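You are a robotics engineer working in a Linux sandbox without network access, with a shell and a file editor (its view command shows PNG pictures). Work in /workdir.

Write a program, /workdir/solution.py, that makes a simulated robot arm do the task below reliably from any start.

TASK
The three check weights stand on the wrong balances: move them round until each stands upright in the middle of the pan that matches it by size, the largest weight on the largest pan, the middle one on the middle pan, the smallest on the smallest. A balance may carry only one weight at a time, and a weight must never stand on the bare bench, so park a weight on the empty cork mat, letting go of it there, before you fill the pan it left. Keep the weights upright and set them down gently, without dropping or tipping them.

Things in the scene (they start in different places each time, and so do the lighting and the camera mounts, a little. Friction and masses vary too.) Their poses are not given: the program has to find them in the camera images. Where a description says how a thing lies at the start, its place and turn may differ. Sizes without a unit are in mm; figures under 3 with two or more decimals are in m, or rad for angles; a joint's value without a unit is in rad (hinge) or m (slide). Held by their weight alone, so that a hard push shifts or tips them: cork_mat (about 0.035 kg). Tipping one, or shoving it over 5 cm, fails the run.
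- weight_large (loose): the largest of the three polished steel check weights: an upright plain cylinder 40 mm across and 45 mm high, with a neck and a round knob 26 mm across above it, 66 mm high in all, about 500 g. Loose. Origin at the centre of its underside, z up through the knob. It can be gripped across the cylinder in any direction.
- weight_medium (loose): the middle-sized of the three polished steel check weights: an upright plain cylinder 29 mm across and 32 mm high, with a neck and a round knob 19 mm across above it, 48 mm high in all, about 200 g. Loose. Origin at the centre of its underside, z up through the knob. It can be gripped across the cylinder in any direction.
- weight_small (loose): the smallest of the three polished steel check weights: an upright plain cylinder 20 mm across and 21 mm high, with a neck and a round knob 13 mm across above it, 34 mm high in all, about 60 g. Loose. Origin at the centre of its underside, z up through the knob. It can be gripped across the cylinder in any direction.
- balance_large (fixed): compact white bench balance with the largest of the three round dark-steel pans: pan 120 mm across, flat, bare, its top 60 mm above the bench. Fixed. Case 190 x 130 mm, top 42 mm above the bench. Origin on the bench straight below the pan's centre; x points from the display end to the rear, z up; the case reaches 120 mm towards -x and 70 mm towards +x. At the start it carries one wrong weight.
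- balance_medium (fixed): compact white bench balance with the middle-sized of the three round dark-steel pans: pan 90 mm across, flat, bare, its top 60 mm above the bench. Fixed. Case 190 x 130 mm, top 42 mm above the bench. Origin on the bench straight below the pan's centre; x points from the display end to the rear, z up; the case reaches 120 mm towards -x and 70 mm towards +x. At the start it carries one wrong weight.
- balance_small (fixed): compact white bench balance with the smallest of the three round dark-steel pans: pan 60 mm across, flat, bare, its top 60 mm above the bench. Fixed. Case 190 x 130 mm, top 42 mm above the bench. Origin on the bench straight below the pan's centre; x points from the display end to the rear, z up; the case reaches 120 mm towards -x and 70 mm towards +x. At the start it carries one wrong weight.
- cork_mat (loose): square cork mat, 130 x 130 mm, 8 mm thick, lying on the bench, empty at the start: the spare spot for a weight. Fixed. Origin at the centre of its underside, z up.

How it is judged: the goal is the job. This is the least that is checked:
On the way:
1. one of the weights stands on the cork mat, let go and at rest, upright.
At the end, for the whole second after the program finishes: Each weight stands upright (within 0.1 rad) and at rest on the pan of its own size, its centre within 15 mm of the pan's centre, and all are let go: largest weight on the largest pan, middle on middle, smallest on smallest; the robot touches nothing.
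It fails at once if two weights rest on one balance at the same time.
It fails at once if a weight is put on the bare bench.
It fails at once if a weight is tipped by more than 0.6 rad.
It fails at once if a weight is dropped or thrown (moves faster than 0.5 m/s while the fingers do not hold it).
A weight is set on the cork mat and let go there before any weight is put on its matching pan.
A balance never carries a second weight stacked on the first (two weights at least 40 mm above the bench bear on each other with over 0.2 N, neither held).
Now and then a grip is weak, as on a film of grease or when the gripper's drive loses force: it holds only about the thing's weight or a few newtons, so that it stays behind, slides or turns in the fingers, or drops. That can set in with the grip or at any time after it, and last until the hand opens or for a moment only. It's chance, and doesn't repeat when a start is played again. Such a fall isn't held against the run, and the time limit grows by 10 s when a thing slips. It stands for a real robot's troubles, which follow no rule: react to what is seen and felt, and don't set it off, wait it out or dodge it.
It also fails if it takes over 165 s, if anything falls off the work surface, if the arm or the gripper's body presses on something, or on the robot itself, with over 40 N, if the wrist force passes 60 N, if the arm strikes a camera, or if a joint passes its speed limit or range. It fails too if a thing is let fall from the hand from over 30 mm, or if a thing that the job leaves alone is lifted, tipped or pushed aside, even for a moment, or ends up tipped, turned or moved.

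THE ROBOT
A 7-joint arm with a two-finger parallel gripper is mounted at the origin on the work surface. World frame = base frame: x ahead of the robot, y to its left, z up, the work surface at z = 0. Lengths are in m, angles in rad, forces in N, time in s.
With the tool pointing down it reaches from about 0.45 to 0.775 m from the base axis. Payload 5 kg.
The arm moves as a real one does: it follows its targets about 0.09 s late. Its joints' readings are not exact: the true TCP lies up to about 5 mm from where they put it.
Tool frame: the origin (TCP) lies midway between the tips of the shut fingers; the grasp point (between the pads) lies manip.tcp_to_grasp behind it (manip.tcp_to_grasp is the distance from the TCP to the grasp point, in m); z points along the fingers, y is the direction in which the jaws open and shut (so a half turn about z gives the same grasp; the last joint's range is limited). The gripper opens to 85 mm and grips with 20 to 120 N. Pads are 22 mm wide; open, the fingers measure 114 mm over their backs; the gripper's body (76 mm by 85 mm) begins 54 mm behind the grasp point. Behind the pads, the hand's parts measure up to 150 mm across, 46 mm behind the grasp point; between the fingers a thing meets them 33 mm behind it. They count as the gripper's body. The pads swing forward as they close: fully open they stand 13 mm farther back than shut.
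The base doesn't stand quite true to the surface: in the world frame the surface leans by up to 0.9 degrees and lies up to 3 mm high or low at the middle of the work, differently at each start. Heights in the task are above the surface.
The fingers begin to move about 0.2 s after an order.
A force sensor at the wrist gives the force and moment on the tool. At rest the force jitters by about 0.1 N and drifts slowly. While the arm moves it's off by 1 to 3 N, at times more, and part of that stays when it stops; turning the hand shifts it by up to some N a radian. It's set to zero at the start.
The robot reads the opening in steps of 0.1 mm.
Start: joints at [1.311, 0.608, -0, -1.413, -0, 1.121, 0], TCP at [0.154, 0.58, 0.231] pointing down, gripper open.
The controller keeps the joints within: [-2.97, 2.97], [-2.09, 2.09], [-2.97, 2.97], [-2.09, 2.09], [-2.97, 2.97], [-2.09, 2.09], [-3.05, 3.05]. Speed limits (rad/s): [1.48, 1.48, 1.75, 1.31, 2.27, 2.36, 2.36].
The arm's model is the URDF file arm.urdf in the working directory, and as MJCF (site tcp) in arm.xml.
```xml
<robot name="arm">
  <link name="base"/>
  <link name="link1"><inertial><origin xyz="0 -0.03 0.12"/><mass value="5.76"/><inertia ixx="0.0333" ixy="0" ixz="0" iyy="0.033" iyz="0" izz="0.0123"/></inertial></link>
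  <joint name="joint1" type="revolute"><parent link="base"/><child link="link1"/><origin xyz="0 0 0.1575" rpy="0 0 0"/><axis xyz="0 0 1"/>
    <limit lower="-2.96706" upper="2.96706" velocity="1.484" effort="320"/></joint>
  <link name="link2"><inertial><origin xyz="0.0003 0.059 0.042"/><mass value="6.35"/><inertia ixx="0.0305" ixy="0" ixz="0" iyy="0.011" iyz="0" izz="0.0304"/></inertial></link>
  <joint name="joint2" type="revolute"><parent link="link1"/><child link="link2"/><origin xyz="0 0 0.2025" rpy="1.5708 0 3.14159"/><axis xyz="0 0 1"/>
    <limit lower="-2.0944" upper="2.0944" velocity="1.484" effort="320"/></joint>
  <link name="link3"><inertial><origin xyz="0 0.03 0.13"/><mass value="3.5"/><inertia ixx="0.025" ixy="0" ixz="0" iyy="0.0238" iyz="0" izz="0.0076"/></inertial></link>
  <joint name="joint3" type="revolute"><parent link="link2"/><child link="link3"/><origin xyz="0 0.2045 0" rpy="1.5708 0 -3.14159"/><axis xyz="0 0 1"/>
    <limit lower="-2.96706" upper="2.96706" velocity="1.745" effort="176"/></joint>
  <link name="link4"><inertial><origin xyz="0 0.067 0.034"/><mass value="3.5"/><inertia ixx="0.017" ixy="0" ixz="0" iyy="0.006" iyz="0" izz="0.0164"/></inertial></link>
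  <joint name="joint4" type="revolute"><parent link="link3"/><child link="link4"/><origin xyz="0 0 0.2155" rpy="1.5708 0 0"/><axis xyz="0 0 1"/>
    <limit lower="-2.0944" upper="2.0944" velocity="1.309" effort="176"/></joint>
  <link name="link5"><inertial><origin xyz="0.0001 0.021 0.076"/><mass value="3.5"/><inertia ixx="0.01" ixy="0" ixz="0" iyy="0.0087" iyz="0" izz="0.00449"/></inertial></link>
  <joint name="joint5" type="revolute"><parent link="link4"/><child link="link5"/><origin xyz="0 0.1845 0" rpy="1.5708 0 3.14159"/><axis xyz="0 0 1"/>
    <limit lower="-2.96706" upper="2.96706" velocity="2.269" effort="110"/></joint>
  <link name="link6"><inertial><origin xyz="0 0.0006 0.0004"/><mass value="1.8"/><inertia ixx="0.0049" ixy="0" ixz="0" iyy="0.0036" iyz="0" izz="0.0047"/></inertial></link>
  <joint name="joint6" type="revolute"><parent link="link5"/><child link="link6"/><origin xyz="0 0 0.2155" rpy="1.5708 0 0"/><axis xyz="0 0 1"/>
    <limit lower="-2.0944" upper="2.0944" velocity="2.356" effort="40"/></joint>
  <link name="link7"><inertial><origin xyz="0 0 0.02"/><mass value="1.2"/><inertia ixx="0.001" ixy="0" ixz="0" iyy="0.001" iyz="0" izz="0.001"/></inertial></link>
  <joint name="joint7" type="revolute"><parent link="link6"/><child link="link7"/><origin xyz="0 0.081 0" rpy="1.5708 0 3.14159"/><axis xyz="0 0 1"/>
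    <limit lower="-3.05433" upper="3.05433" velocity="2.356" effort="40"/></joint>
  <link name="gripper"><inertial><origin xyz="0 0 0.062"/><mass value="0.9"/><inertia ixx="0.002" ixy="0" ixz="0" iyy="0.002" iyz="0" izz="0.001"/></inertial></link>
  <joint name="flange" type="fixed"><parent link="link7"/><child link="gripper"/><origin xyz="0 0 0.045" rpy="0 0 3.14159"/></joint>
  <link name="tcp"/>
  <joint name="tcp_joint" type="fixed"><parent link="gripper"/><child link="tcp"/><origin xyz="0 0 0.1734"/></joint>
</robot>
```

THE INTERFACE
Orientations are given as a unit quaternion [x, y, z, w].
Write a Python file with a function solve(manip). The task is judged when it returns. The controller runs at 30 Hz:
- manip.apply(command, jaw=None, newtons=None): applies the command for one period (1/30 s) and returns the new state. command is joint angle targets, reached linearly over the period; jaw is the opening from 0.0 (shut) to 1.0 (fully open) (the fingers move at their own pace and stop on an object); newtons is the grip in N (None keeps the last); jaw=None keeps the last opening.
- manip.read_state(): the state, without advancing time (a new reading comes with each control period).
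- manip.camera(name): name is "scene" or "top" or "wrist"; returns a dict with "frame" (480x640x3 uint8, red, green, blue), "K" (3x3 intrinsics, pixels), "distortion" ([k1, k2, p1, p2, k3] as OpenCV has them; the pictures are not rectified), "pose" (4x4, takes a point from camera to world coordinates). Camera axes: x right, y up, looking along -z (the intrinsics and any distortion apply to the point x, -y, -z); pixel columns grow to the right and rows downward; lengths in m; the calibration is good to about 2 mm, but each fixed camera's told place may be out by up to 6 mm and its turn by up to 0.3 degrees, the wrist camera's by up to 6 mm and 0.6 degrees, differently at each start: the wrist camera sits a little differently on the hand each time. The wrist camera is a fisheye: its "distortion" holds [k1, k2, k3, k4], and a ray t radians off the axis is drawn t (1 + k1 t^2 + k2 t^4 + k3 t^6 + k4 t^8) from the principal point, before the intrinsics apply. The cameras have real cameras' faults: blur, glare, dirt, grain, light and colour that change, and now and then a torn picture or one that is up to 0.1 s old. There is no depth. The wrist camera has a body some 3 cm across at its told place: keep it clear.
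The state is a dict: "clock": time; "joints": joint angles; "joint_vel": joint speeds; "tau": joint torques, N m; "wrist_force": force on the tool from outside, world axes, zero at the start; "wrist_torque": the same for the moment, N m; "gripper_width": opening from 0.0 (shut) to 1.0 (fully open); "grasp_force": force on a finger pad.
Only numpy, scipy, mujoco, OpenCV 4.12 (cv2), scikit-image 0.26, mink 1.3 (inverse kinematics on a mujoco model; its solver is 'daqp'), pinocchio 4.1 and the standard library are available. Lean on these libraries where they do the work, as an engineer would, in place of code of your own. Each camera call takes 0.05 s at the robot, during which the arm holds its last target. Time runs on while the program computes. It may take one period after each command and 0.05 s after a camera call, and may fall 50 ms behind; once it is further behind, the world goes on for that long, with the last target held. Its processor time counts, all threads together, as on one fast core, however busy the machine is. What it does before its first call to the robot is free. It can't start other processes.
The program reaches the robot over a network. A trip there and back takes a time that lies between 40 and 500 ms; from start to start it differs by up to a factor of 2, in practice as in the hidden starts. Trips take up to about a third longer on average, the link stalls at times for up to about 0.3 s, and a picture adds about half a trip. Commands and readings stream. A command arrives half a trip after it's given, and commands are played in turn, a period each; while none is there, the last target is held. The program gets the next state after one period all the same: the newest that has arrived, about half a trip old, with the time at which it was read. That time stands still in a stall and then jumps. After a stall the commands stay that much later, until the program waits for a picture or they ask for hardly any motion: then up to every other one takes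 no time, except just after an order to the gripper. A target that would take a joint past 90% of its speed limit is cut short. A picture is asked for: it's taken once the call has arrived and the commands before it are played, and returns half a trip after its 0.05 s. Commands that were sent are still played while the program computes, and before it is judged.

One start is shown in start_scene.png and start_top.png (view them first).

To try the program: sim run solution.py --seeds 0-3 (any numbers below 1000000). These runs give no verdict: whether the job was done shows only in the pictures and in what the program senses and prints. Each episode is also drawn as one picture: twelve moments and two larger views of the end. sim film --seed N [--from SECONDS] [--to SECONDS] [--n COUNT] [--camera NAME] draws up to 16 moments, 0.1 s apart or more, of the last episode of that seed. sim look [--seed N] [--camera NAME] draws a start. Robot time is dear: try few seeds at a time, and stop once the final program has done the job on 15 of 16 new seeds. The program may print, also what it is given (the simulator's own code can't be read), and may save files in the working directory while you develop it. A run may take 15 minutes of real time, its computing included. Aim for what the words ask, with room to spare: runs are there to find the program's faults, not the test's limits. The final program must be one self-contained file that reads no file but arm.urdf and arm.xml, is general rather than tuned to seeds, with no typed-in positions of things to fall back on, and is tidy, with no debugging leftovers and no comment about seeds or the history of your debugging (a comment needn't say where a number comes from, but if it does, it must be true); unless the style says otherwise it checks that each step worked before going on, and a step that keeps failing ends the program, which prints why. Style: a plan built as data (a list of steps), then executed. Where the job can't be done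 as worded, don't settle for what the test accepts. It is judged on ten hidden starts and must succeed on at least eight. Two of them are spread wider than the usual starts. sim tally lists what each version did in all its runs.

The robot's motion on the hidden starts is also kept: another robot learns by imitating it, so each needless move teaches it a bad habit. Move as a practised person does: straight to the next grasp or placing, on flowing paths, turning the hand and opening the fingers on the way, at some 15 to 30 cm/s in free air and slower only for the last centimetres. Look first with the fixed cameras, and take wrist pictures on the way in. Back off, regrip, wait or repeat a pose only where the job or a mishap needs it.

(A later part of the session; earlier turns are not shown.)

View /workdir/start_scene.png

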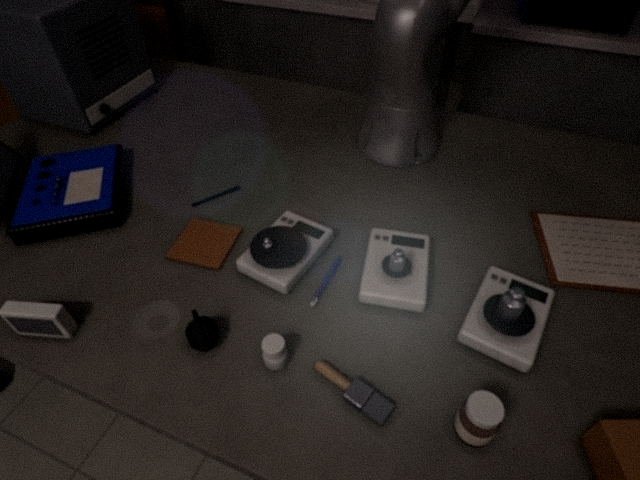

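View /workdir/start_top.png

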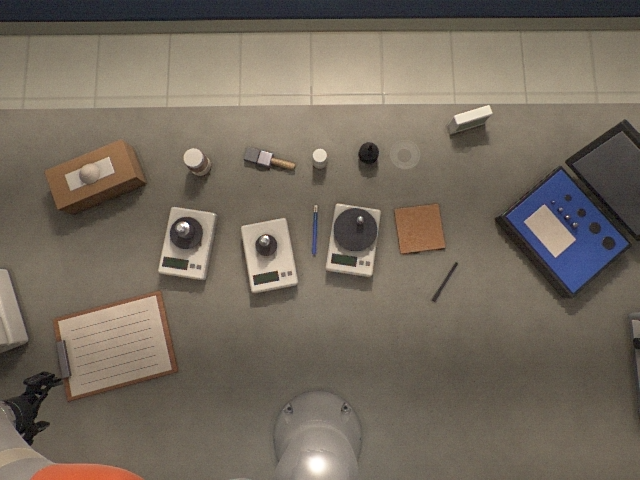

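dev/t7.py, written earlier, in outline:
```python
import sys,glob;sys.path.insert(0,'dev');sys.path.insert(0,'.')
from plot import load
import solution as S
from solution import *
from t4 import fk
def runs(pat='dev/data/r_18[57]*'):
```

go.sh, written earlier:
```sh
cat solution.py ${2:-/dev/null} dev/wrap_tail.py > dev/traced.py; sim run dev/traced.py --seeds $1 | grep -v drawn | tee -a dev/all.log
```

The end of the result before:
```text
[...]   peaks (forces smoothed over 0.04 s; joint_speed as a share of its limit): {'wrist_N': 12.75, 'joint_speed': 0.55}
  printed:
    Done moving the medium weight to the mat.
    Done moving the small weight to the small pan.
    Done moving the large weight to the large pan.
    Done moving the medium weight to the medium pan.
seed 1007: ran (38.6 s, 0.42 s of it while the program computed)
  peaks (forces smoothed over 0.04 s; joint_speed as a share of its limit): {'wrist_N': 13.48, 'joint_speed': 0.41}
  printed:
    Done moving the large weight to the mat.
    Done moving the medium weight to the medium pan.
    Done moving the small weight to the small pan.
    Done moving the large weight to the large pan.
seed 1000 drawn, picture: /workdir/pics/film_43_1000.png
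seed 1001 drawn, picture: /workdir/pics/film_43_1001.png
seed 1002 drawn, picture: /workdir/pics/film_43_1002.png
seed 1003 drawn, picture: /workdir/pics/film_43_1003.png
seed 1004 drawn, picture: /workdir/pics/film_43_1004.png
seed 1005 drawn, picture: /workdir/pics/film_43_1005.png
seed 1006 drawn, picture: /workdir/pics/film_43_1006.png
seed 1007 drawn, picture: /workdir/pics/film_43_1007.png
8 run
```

```bash
cd /workdir; sim film --seed 1005 --from 3 --to 13 --n 16 --camera wrist; cp pics/film_43_1005.png dev/f1005.png; bash dev/go.sh 1005,1001
```

```text
picture: /workdir/pics/part_5_1005.png
seed 1005: ran (39.76 s, 0.57 s of it while the program computed)
  peaks (forces smoothed over 0.04 s; joint_speed as a share of its limit): {'wrist_N': 12.45, 'joint_speed': 0.56}
  printed:
    dev/data/r_20910_24991.pkl
    The weight below the hand is the small one; planning again.
      . locate small large [560.55 380.81  63.52] off [-8.4 18.9]
      . find_in_hand small 0.67 [-2.8 -0.4  0. ]
      . find_in_hand small 0.55 [-2.8 -0.6  1.4]
      . creep_down True at -2.14 mm, t=11.8
    Done moving the small weight to the mat.
      . locate large medium [578.47 120.53  61.49] off [3.5 4.2]
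      . find_in_hand large 0.71 [-1.3 -0.4  0. ]
      . find_in_hand large 0.62 [-1.3 -0.6  0.8]
      . creep_down True at +0.73 mm, t=19.9
    Done moving the large weight to the large pan.
      . locate medium small [ 592.31 -102.35   60.23] off [4.9 3.5]
      . find_in_hand medium 0.66 [-1. -1.  0.]
      . find_in_hand medium 0.52 [-1.  -0.2  0.5]
      . creep_down True at +0.93 mm, t=27.5
    Done moving the medium weight to the medium pan.
      . locate small mat [ 402.66 -359.14    3.55] off [ 2.1 -1.4]
      . find_in_hand small 0.65 [-1.9 -1.   0. ]
      . find_in_hand small 0.54 [-1.9 -0.2 -0.4]
      . creep_down True at -2.44 mm, t=37.0
      . locate small small [ 589.61 -105.87   60.39] off [2.1 0. ]
    Done moving the small weight to the small pan.
seed 1001: ran (41.93 s, 0.89 s of it while the program computed)
  peaks (forces smoothed over 0.04 s; joint_speed as a share of its limit): {'wrist_N': 15.14, 'joint_speed': 0.48}
  printed:
    dev/data/r_20910_24993.pkl
      . locate large medium [579.38 351.94  63.35] off [ 1.4 -1.4]
      . find_in_hand large 0.70 [ 0.5 -1.   0. ]
      . find_in_hand large 0.69 [ 0.5 -0.2  0.5]
      . creep_down True at +1.30 mm, t=10.8
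    Done moving the large weight to the mat.
      . locate medium small [ 515.38 -134.45   60.44] off [ 5.6 -4.9]
      . find_in_hand medium 0.62 [-0.1 -0.4  0. ]
    The medium weight has left the fingers.
      . search medium Spot(station='small', position=array([ 0.52, -0.13,  0.06]))
      . locate medium small [ 515.96 -131.66   60.67] off [ 5.6 -2.1]
    While moving the medium weight to the medium pan: it is not yet in its place.
      . find_in_hand medium 0.65 [-0.1  0.2  0. ]
      . find_in_hand medium 0.52 [-0.1 -0.6  1.1]
      . creep_down True at +0.38 mm, t=22.9
    Done moving the medium weight to the medium pan.
      . locate small large [551.02  99.75  61.83] off [ 33.6 -10.5]
      . find_in_hand small 0.62 [0.2 0.2 0. ]
      . find_in_hand small 0.49 [0.2 0.2 0.2]
      . creep_down True at -0.02 mm, t=30.2
    Done moving the small weight to the small pan.
      . locate large mat [ 467.89 -457.9     7.37] off [ 0. -0.]
      . find_in_hand large 0.73 [0.8 0.2 0. ]
      . find_in_hand large 0.72 [ 0.8  0.2 -1. ]
      . creep_down True at +0.45 mm, t=39.1
      . locate large large [516.46 109.92  61.68] off [-0.7 -0.7]
    Done moving the large weight to the large pan.
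2 run
```

View /workdir/pics/part_5_1005.png

View /workdir/dev/f1005.png

```bash
cd /workdir; cat > dev/t14.py <<'E'
import sys;sys.path.insert(0,'dev')
from t7 import *
ims=[]
for f,o,D,pic,st in runs('dev/data/r_20910_24991*'):
    print(find_mount_error(Picture(o['shots'][0][1],True),fk(o['shots'][0][2]['joints']))*1e3)
    ims=[s[1]['frame'][60:420,140:540,::-1] for s in o['shots'] if s[0]=='wrist'][:15]
cv2.imwrite('dev/o.png',np.vstack([np.hstack(ims[i*5:i*5+5]) for i in range(3)]))
E
python3 dev/t14.py; grep -h creep_down dev/all.log | awk '{print $5}' | sort -n | tr '\n' ' '
```

View /workdir/dev/o.png

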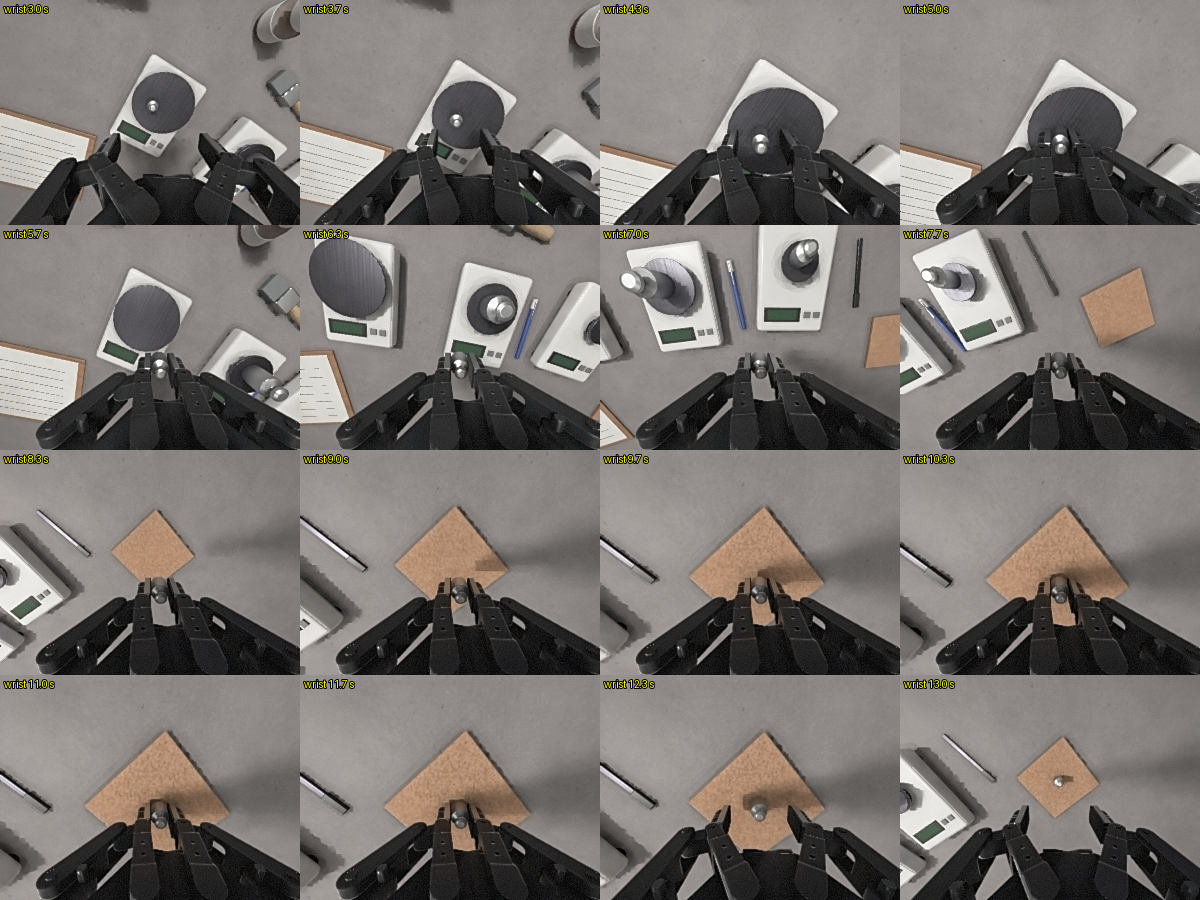

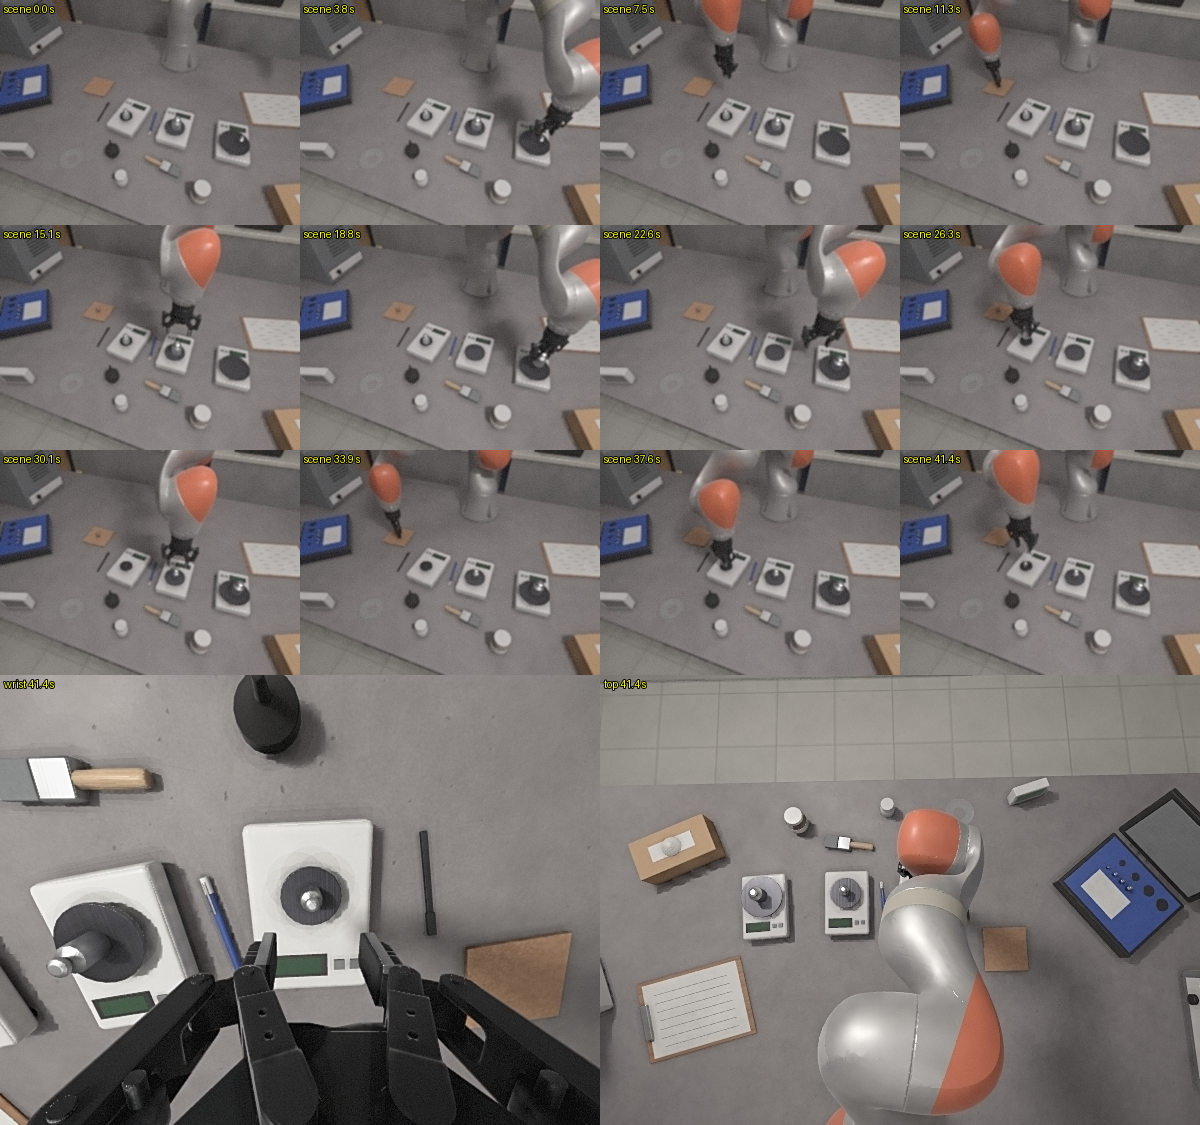

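```text
[ 3.97  1.01 -2.58]
-2.44 -2.19 -2.14 -1.78 -1.32 -1.14 -0.81 -0.62 -0.60 -0.53 -0.53 -0.41 -0.41 -0.34 -0.30 -0.29 -0.20 -0.20 -0.14 -0.09 -0.07 -0.02 -0.02 +0.01 +0.03 +0.05 +0.09 +0.17 +0.17 +0.19 +0.27 +0.33 +0.35 +0.35 +0.38 +0.42 +0.45 +0.49 +0.50 +0.54 +0.71 +0.71 +0.72 +0.73 +0.78 +0.79 +0.89 +0.93 +0.97 +0.98 +1.09 +1.11 +1.21 +1.30 +1.45 +1.46 +1.68
```

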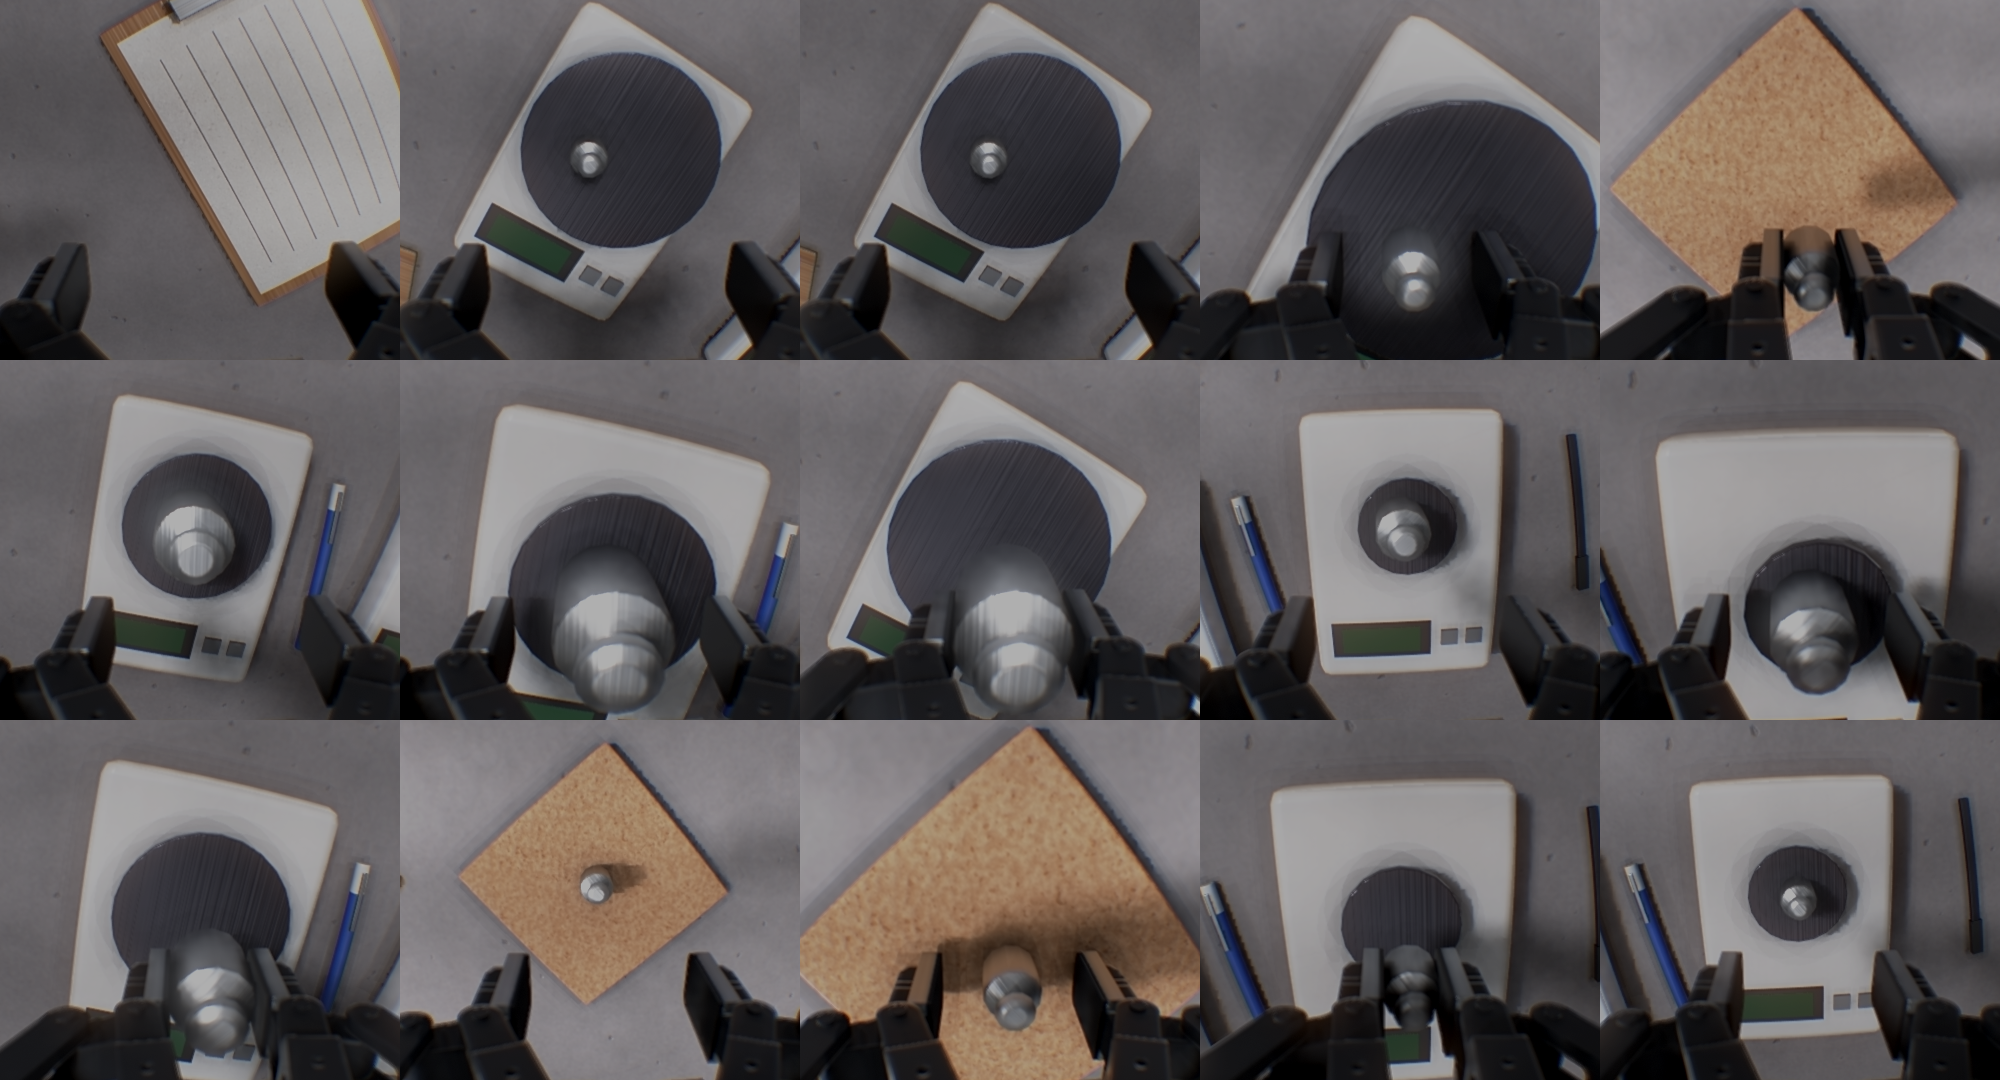

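```bash
cd /workdir; sim run solution.py --seeds 1008-1015 | grep -v drawn; sim film --seed 1003 --from 29.5 --to 37 --n 16 --camera wrist; python3 - <<'E'
import cv2,glob,numpy as np
ims=[]
for s in range(1000,1016):
    f=sorted(glob.glob(f'pics/film_*_{s}.png'),key=lambda f:int(f.split('_')[1]))[0]; im=cv2.imread(f)
    a=np.hstack([cv2.resize(im[675:,:600],(293,220)),im[780:1000,720:1100]]); cv2.putText(a,str(s),(5,35),0,.7,(0,0,255),2); ims.append(a)
ims+= [ims[0]*0]*2
cv2.imwrite('dev/o.png',np.vstack([np.hstack(ims[i*3:i*3+3]) for i in range(6)]))
E
```

View /workdir/dev/o.png

```text
seed 1008: ran (41.18 s, 0.46 s of it while the program computed)
  peaks (forces smoothed over 0.04 s; joint_speed as a share of its limit): {'wrist_N': 8.82, 'joint_speed': 0.43}
  printed:
    Done moving the large weight to the mat.
    Done moving the medium weight to the medium pan.
    Done moving the small weight to the small pan.
    The large weight has left the fingers.
    While moving the large weight to the large pan: it is not yet in its place.
    Done moving the large weight to the large pan.
seed 1009: ran (44.28 s, 0.5 s of it while the program computed)
  peaks (forces smoothed over 0.04 s; joint_speed as a share of its limit): {'wrist_N': 29.27, 'joint_speed': 0.57}
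  printed:
    Done moving the medium weight to the mat.
    Done moving the small weight to the small pan.
    Done moving the large weight to the large pan.
    The medium weight has left the fingers.
    While moving the medium weight to the medium pan: it is not yet in its place.
    Done moving the medium weight to the medium pan.
seed 1010: ran (38.95 s, 0.31 s of it while the program computed)
  peaks (forces smoothed over 0.04 s; joint_speed as a share of its limit): {'wrist_N': 18.41, 'joint_speed': 0.4}
  printed:
    Done moving the medium weight to the mat.
    Done moving the small weight to the small pan.
    Done moving the large weight to the large pan.
    Done moving the medium weight to the medium pan.
seed 1011: ran (41.14 s, 0.29 s of it while the program computed)
  peaks (forces smoothed over 0.04 s; joint_speed as a share of its limit): {'wrist_N': 12.53, 'joint_speed': 0.5}
  printed:
    Done moving the small weight to the mat.
    Done moving the large weight to the large pan.
    Done moving the medium weight to the medium pan.
    Done moving the small weight to the small pan.
seed 1012: ran (52.13 s, 0.77 s of it while the program computed)
  peaks (forces smoothed over 0.04 s; joint_speed as a share of its limit): {'wrist_N': 12.63, 'joint_speed': 0.43}
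  printed:
    The small weight is slipping.
    While moving the small weight to the mat: it is not yet in its place.
    Done moving the small weight to the mat.
    Done moving the large weight to the large pan.
    The medium weight is slipping.
    The medium weight is slipping.
    While moving the medium weight to the medium pan: it is not yet in its place.
    Done moving the medium weight to the medium pan.
    Done moving the small weight to the small pan.
seed 1013: ran (40.95 s, 0.54 s of it while the program computed)
  peaks (forces smoothed over 0.04 s; joint_speed as a share of its limit): {'wrist_N': 12.07, 'joint_speed': 0.48}
  printed:
    Done moving the small weight to the mat.
    Done moving the large weight to the large pan.
    Done moving the medium weight to the medium pan.
    The small weight is slipping.
    Done moving the small weight to the small pan.
seed 1014: ran (46.73 s, 0.78 s of it while the program computed)
  peaks (forces smoothed over 0.04 s; joint_speed as a share of its limit): {'wrist_N': 16.62, 'joint_speed': 0.48}
  printed:
    Done moving the large weight to the mat.
    The medium weight is slipping.
    The medium weight is slipping.
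    While moving the medium weight to the medium pan: it is not yet in its place.
    The medium weight has left the fingers.
    While moving the medium weight to the medium pan: it is not yet in its place.
    Done moving the medium weight to the medium pan.
    Done moving the small weight to the small pan.
    Done moving the large weight to the large pan.
seed 1015: ran (38.99 s, 0.32 s of it while the program computed)
  peaks (forces smoothed over 0.04 s; joint_speed as a share of its limit): {'wrist_N': 15.37, 'joint_speed': 0.68}
  printed:
    Done moving the small weight to the mat.
    Done moving the large weight to the large pan.
    Done moving the medium weight to the medium pan.
    Done moving the small weight to the small pan.
8 run
picture: /workdir/pics/part_6_1003.png
```

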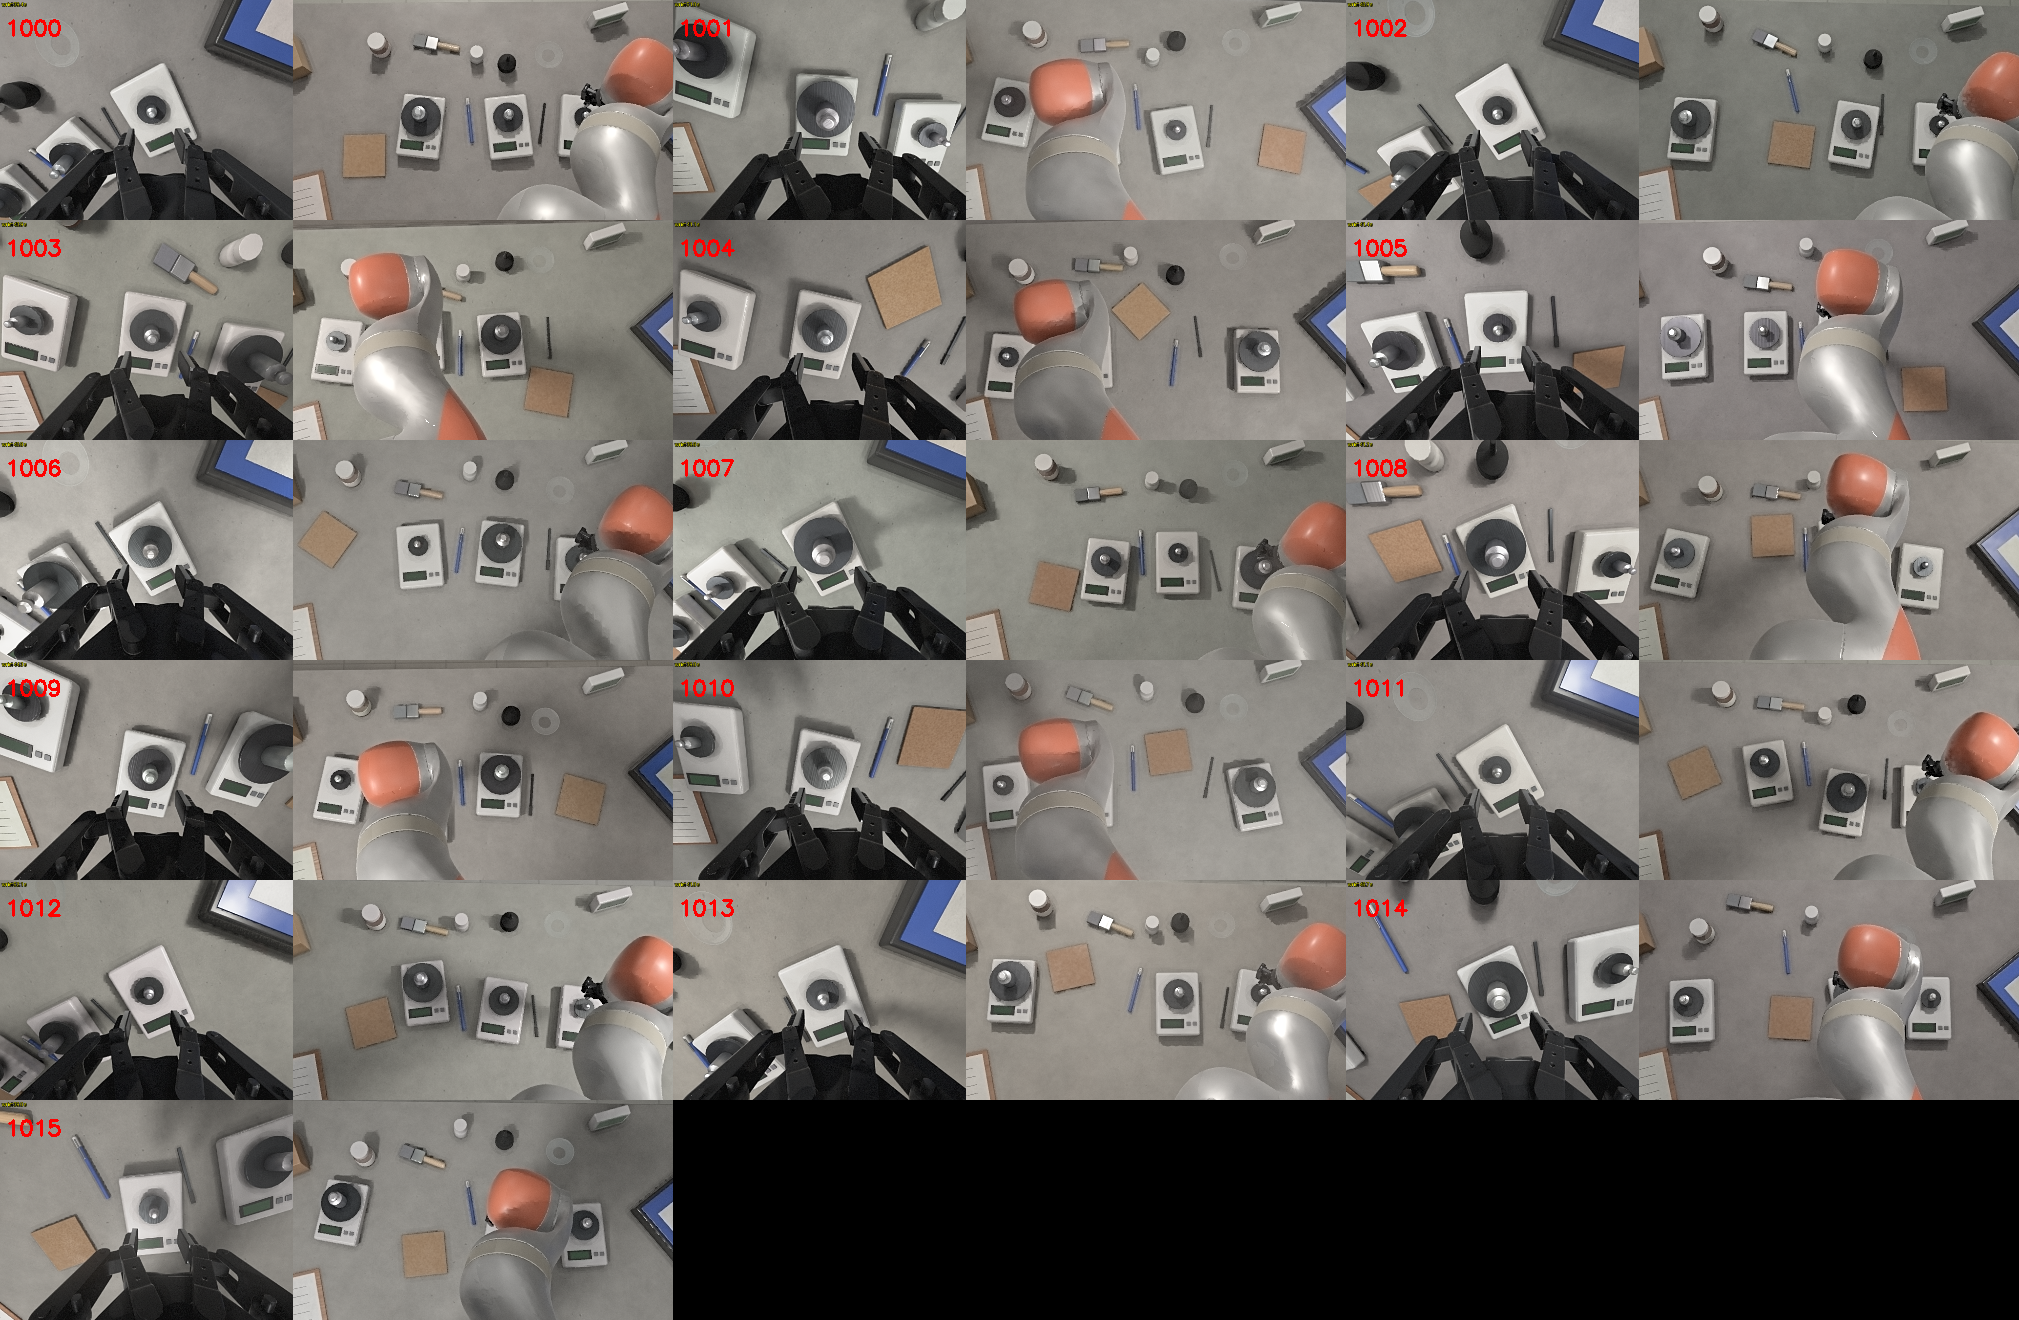

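```bash
cd /workdir; a=$(sim film --seed 1009 --from 30 --to 36 --n 16 --camera wrist | awk '{print $2}'); b=$(sim film --seed 1014 --from 12.5 --to 23 --n 16 --camera wrist | awk '{print $2}'); c=$(sim film --seed 1008 --from 28 --to 34 --n 16 --camera wrist | awk '{print $2}'); python3 -c "
import cv2,numpy as np
I=[cv2.imread(f) for f in ('pics/part_6_1003.png','$a','$b','$c')]
cv2.imwrite('dev/o.png',cv2.resize(np.vstack([np.hstack(I[:2]),np.hstack(I[2:])]),None,fx=.85,fy=.85,interpolation=cv2.INTER_AREA))"; sim tally solution.py
```

View /workdir/dev/o.png

```text
version 1, dev/cap.py: 4 runs, on seeds 0-3; peak wrist force 0 N, highest fall 0 mm, largest shift of a thing to be left alone 0 mm
version 2, dev/gather.py: 3 runs, on seeds 0-2; peak wrist force 62 N, highest fall 0 mm, largest shift of a thing to be left alone 0 mm
version 3, dev/gather.py: 3 runs, on seeds 4-6; peak wrist force 45 N, highest fall 0 mm, largest shift of a thing to be left alone 0 mm
version 4, dev/push.py: 2 runs, on seeds 7-8; peak wrist force 58 N, highest fall 0 mm, largest shift of a thing to be left alone 0 mm
version 5, dev/v1.py: 8 runs, on seeds 9-16; peak wrist force 62 N, highest fall 0 mm, largest shift of a thing to be left alone 0 mm
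version 6, dev/traced.py: 4 runs, on seeds 44,74,78,96; peak wrist force 16 N, highest fall 0 mm, largest shift of a thing to be left alone 0 mm
version 7, dev/traced.py: 4 runs, on seeds 17-20; peak wrist force 6 N, highest fall 85 mm, largest shift of a thing to be left alone 0 mm
version 8, dev/traced.py: 3 runs, on seeds 21-23; peak wrist force 17 N, highest fall 5 mm, largest shift of a thing to be left alone 15 mm
version 9, dev/traced.py: 4 runs, on seeds 48,84,172,211; peak wrist force 17 N, highest fall 0 mm, largest shift of a thing to be left alone 0 mm
version 10, solution.py as it stands: 16 runs, on seeds 1000-1015; peak wrist force 49 N, highest fall 0 mm, largest shift of a thing to be left alone 0 mm
version 11, dev/traced.py: 2 runs, on seeds 1001,1005; peak wrist force 15 N, highest fall 0 mm, largest shift of a thing to be left alone 0 mm
```

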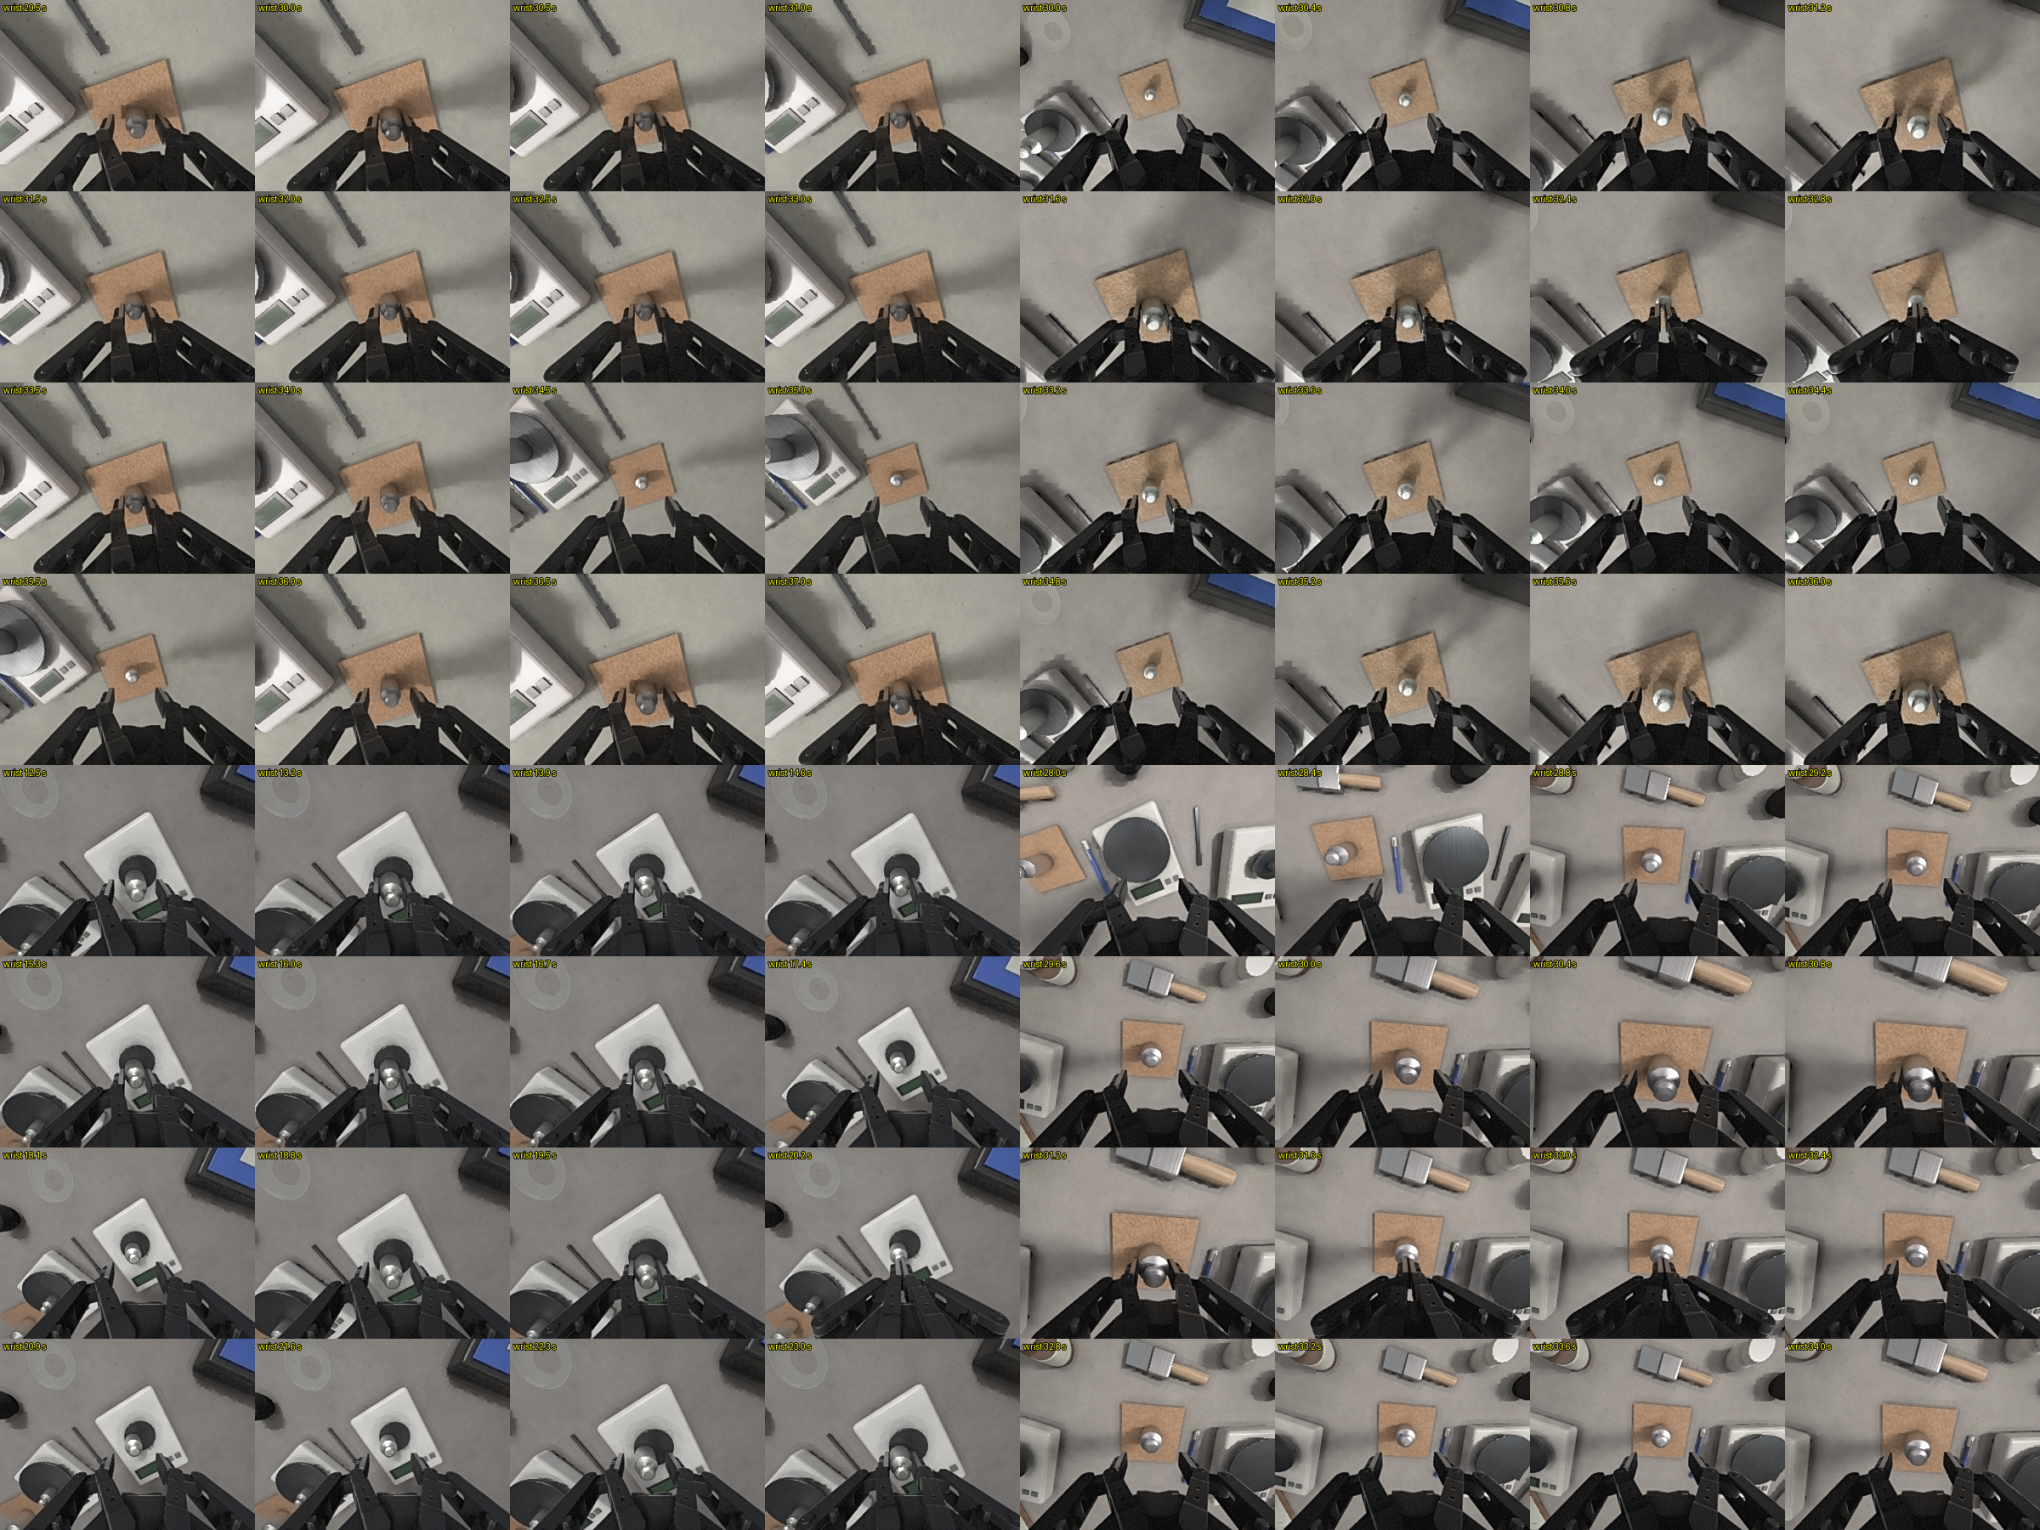

